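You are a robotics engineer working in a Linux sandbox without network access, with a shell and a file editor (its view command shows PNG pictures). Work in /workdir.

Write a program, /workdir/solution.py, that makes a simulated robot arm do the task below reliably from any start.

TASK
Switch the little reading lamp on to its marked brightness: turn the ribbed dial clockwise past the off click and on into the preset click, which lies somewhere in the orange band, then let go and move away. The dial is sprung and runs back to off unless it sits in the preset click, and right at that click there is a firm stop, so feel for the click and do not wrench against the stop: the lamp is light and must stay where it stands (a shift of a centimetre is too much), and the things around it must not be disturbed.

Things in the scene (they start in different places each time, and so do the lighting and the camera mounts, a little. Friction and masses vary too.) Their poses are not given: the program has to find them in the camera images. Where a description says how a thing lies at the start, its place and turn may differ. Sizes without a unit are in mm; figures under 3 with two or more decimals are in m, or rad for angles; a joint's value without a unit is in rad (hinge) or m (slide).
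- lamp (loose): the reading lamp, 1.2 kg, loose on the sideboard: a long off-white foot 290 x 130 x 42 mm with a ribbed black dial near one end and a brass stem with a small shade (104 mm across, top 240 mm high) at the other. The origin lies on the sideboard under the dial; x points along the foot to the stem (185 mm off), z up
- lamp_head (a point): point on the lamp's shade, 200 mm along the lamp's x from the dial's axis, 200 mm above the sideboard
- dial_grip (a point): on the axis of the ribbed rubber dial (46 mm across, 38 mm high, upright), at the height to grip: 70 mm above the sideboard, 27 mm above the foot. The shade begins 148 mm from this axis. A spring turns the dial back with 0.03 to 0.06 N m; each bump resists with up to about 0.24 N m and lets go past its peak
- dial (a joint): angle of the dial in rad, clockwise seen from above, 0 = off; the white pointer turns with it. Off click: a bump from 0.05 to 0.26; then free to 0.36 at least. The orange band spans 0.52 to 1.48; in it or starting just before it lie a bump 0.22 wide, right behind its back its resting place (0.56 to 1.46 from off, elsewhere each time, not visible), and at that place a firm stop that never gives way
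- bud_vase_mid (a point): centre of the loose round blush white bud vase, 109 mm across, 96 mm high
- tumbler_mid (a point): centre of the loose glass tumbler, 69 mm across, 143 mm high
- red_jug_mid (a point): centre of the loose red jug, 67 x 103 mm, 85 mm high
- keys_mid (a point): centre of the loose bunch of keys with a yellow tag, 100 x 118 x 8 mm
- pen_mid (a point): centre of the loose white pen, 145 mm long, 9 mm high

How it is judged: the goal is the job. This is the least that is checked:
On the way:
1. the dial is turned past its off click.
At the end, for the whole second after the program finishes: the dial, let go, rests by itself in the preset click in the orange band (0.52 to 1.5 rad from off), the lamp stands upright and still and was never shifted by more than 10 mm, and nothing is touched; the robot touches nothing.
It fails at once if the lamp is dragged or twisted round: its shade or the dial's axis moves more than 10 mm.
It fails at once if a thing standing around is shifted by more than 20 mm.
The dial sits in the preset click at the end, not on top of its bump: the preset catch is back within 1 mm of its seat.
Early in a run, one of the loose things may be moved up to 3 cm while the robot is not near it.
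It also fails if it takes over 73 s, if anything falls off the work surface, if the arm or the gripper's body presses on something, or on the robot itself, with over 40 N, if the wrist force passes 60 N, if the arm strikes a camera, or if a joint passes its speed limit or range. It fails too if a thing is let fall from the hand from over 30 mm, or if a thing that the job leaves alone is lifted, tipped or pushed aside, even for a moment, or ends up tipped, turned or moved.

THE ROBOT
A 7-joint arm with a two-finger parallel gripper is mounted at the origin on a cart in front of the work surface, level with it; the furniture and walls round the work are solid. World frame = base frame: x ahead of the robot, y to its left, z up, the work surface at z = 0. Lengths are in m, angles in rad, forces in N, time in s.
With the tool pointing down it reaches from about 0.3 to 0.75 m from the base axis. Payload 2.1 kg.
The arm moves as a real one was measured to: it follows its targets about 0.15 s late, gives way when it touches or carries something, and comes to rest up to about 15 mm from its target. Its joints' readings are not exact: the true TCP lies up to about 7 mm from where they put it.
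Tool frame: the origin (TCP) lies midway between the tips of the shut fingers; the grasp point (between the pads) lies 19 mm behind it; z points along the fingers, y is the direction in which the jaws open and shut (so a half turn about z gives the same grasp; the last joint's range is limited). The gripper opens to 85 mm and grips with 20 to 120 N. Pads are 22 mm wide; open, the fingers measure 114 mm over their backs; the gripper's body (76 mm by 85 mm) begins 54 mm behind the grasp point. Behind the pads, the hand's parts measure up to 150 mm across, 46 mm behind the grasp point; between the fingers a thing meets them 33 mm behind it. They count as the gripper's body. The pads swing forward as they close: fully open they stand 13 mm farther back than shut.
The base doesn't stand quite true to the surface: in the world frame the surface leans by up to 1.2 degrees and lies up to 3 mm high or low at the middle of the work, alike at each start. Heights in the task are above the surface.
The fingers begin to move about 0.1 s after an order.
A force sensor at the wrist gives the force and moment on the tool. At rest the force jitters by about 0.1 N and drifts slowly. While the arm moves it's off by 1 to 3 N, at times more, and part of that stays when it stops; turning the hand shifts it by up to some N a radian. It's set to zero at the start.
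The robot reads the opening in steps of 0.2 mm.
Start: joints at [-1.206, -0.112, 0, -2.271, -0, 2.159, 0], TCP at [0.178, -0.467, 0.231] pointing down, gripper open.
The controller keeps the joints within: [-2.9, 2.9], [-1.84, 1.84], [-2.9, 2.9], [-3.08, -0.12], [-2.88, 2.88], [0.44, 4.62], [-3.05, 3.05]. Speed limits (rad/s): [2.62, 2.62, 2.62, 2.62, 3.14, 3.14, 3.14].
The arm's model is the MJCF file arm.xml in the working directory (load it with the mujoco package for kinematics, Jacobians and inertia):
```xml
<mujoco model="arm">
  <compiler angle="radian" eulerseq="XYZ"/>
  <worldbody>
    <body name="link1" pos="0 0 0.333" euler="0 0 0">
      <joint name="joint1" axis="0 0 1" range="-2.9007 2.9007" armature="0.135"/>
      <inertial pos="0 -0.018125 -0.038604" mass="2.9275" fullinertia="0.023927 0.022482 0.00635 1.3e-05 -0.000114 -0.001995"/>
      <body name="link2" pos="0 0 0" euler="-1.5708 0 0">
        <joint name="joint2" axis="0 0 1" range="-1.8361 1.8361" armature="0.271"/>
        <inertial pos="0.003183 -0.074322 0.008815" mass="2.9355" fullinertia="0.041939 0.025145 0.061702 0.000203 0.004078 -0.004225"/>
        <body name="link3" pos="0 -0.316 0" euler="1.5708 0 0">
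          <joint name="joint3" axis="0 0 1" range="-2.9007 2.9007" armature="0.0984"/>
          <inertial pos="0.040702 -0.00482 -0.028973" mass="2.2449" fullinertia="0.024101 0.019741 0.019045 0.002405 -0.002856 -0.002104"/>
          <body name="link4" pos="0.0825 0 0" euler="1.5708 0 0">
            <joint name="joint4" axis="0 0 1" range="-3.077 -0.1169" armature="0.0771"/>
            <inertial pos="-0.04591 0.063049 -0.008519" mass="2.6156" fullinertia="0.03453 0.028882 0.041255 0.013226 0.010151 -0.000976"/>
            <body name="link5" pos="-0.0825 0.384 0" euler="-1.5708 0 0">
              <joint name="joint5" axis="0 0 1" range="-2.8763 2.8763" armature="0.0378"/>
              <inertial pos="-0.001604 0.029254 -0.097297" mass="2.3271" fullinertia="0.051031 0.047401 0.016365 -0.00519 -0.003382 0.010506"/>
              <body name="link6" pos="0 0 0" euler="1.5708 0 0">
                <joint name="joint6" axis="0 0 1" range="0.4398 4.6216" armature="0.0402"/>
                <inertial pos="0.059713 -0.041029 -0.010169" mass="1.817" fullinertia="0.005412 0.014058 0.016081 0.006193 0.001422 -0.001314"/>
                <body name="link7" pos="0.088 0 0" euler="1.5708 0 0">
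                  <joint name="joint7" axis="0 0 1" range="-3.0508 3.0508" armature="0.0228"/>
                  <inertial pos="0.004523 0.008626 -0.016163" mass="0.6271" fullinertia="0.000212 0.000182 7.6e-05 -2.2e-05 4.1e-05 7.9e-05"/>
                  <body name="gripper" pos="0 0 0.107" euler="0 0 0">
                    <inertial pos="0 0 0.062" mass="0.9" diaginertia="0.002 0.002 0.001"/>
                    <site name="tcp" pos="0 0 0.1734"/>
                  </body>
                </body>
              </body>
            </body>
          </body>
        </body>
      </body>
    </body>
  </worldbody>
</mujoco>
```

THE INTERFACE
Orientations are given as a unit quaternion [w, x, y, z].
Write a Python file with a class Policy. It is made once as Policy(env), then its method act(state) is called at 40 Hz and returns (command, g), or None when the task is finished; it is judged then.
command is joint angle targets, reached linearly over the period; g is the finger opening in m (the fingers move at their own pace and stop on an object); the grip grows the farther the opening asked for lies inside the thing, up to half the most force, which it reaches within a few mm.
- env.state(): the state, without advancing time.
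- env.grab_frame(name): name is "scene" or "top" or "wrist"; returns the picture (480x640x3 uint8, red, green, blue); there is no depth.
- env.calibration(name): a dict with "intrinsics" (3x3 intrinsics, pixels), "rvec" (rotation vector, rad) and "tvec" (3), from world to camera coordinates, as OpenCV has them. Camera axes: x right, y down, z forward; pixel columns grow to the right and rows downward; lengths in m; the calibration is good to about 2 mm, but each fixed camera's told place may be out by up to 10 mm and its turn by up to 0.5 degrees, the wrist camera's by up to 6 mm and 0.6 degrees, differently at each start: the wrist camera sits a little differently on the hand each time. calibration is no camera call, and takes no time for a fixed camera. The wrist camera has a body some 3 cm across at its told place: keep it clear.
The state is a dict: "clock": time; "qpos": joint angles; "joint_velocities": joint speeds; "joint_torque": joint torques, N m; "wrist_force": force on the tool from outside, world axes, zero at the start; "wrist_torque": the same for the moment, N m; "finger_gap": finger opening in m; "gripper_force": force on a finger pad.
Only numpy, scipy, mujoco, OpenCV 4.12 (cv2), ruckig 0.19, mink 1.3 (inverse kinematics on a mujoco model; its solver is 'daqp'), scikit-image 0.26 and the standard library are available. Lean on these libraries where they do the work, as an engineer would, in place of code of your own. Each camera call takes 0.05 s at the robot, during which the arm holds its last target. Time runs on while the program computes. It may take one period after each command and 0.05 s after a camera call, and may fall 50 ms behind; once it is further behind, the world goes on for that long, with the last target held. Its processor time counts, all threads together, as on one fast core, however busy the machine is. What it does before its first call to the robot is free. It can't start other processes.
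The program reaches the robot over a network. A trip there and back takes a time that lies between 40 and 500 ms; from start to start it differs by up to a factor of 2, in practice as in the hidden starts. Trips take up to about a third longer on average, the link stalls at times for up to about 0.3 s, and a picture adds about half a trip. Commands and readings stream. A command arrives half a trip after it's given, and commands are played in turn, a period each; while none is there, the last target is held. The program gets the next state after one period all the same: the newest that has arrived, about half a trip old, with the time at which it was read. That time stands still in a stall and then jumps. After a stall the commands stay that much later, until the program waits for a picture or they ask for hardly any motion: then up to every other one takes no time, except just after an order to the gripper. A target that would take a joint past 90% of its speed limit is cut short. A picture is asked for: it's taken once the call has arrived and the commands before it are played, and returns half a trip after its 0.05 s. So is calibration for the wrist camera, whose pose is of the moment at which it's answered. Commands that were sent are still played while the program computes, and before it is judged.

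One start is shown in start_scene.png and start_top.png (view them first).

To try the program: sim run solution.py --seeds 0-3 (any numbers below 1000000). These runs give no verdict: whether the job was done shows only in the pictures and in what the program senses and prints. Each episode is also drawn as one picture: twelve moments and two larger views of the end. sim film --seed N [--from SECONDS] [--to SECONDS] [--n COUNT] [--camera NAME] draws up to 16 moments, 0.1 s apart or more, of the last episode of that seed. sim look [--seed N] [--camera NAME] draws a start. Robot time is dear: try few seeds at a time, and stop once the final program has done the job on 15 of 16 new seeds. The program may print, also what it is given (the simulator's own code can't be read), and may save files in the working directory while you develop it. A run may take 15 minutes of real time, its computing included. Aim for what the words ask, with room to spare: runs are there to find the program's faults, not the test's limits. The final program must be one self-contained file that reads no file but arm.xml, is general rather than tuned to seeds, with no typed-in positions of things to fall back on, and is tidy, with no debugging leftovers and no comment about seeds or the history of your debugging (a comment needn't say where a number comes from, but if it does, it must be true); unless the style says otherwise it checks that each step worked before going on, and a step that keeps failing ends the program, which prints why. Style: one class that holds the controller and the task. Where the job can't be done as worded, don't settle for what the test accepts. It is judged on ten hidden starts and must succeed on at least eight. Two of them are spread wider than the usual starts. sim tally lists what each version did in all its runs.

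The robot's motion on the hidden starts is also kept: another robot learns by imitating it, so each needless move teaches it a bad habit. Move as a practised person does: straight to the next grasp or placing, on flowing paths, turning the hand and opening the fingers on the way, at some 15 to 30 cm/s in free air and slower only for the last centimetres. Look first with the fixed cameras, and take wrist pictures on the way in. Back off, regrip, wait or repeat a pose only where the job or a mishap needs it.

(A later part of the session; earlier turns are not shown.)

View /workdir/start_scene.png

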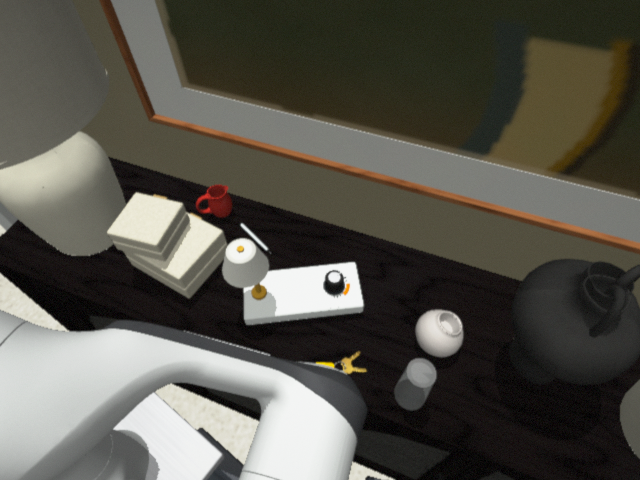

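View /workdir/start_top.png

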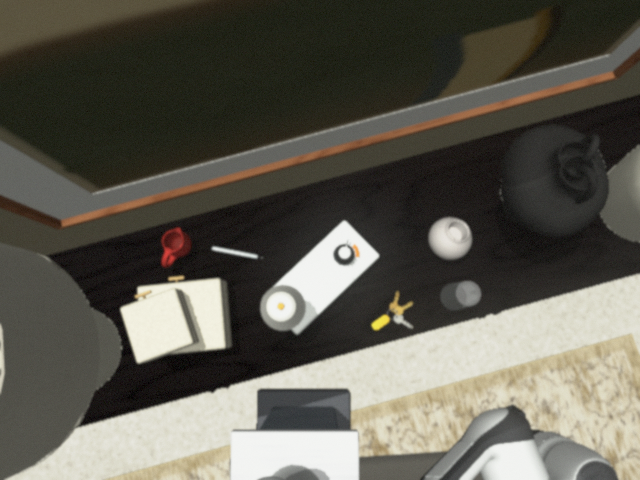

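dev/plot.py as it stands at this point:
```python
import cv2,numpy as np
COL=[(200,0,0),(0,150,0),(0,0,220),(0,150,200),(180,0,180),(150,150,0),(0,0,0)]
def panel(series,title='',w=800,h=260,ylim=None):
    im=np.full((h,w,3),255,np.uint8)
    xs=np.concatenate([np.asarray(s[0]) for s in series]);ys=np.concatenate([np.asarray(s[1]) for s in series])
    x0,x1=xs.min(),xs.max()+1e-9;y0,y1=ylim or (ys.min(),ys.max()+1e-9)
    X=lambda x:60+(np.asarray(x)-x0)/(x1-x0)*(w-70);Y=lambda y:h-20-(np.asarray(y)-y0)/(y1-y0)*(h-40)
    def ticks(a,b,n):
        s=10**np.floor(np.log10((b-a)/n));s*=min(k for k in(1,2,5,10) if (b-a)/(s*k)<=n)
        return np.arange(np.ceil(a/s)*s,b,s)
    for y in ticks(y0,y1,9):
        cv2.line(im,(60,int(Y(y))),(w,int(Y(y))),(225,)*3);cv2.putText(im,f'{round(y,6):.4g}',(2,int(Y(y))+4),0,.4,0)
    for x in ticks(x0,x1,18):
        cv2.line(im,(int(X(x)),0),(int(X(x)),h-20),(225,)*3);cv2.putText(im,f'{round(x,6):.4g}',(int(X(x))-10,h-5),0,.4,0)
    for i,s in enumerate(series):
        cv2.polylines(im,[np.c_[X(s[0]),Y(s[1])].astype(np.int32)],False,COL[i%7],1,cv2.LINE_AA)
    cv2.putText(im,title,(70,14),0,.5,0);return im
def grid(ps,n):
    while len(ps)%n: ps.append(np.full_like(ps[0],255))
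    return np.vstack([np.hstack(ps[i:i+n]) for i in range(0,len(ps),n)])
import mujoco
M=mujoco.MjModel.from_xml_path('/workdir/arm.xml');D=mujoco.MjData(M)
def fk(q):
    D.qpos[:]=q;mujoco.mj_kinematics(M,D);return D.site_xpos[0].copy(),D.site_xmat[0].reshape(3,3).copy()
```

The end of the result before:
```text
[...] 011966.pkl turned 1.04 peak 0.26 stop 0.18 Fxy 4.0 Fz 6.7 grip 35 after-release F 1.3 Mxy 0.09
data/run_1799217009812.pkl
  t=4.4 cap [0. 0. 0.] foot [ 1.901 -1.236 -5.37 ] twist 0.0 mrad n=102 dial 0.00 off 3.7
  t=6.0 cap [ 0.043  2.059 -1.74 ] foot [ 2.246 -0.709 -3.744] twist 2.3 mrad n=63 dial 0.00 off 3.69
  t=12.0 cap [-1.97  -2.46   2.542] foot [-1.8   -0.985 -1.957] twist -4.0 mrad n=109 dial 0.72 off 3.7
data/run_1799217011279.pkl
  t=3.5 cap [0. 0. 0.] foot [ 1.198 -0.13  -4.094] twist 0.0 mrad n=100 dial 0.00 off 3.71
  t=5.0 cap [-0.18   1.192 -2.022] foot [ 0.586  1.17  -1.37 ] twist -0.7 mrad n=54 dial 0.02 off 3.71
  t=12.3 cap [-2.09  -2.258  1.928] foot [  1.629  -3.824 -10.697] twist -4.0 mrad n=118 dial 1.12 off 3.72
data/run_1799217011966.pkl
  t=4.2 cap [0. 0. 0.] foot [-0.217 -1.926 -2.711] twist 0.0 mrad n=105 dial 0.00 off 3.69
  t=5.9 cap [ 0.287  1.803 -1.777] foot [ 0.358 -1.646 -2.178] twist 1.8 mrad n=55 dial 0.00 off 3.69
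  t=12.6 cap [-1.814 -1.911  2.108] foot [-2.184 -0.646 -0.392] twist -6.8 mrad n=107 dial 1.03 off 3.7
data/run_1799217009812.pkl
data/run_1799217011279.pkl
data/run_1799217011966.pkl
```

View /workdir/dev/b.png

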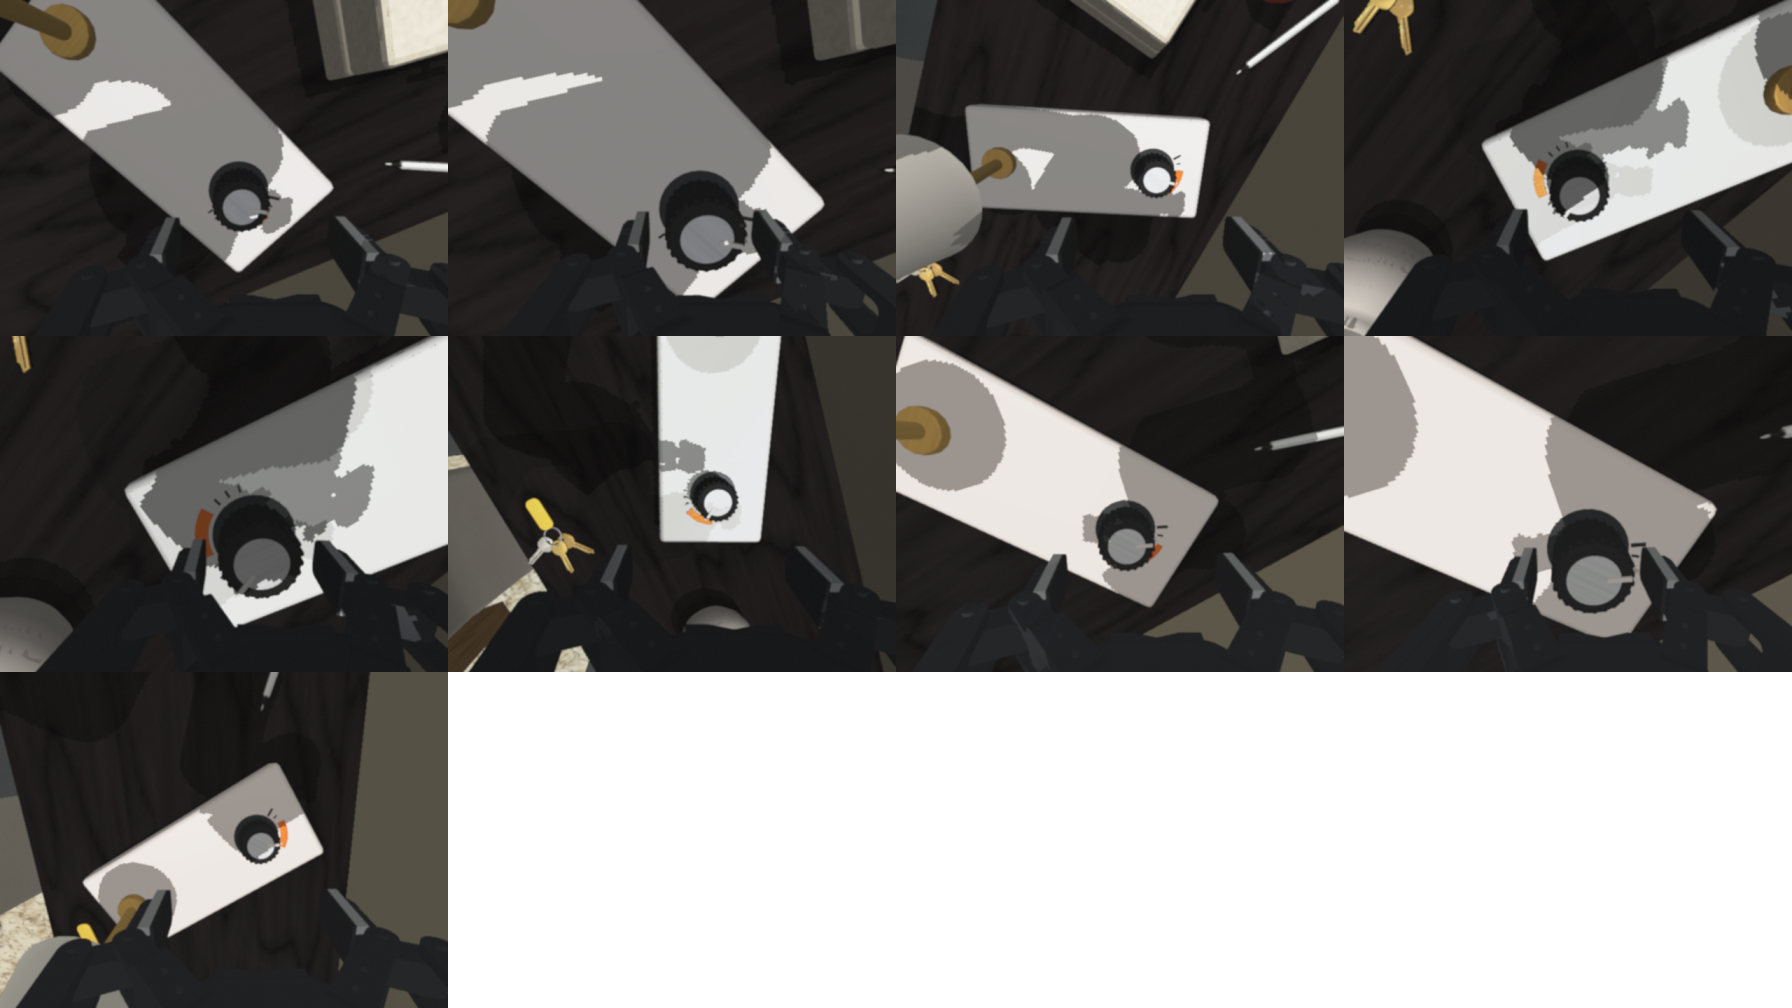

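View /workdir/pics/film_18_35.png

```bash
cd /workdir; cat > dev/path.py <<'E'
import sys;sys.path.insert(0,'dev')
from plot import *
import pickle,glob
ps=[]
for f in sorted(glob.glob('data/run_*'))[:3]:
    log,pics,cal=pickle.load(open(f,'rb'));t=np.array([l[0]['clock'] for l in log]);q=np.array([l[0]['qpos'] for l in log]);v=np.array([l[0]['joint_velocities'] for l in log])
    P=np.array([fk(x)[0] for x in q]);S=np.array([np.linalg.norm(fk(a+b*1e-3)[0]-fk(a)[0])*1e3 for a,b in zip(q,v)]);g=P[np.argmin(P[:,2])]
    ps+=[panel([(t,S),(t,v[:,6])],'speed, q7 rate',530),panel([(np.hypot(*(P-g)[:,:2].T),P[:,2])],'z vs distance from dial',530),panel([(P[:,0][-120:]-g[0],P[:,2][-120:]),(P[:,1][-120:]-g[1],P[:,2][-120:])],'withdraw',530)]
cv2.imwrite('dev/a.png',grid(ps,3))
E
python dev/path.py
```

View /workdir/dev/a.png

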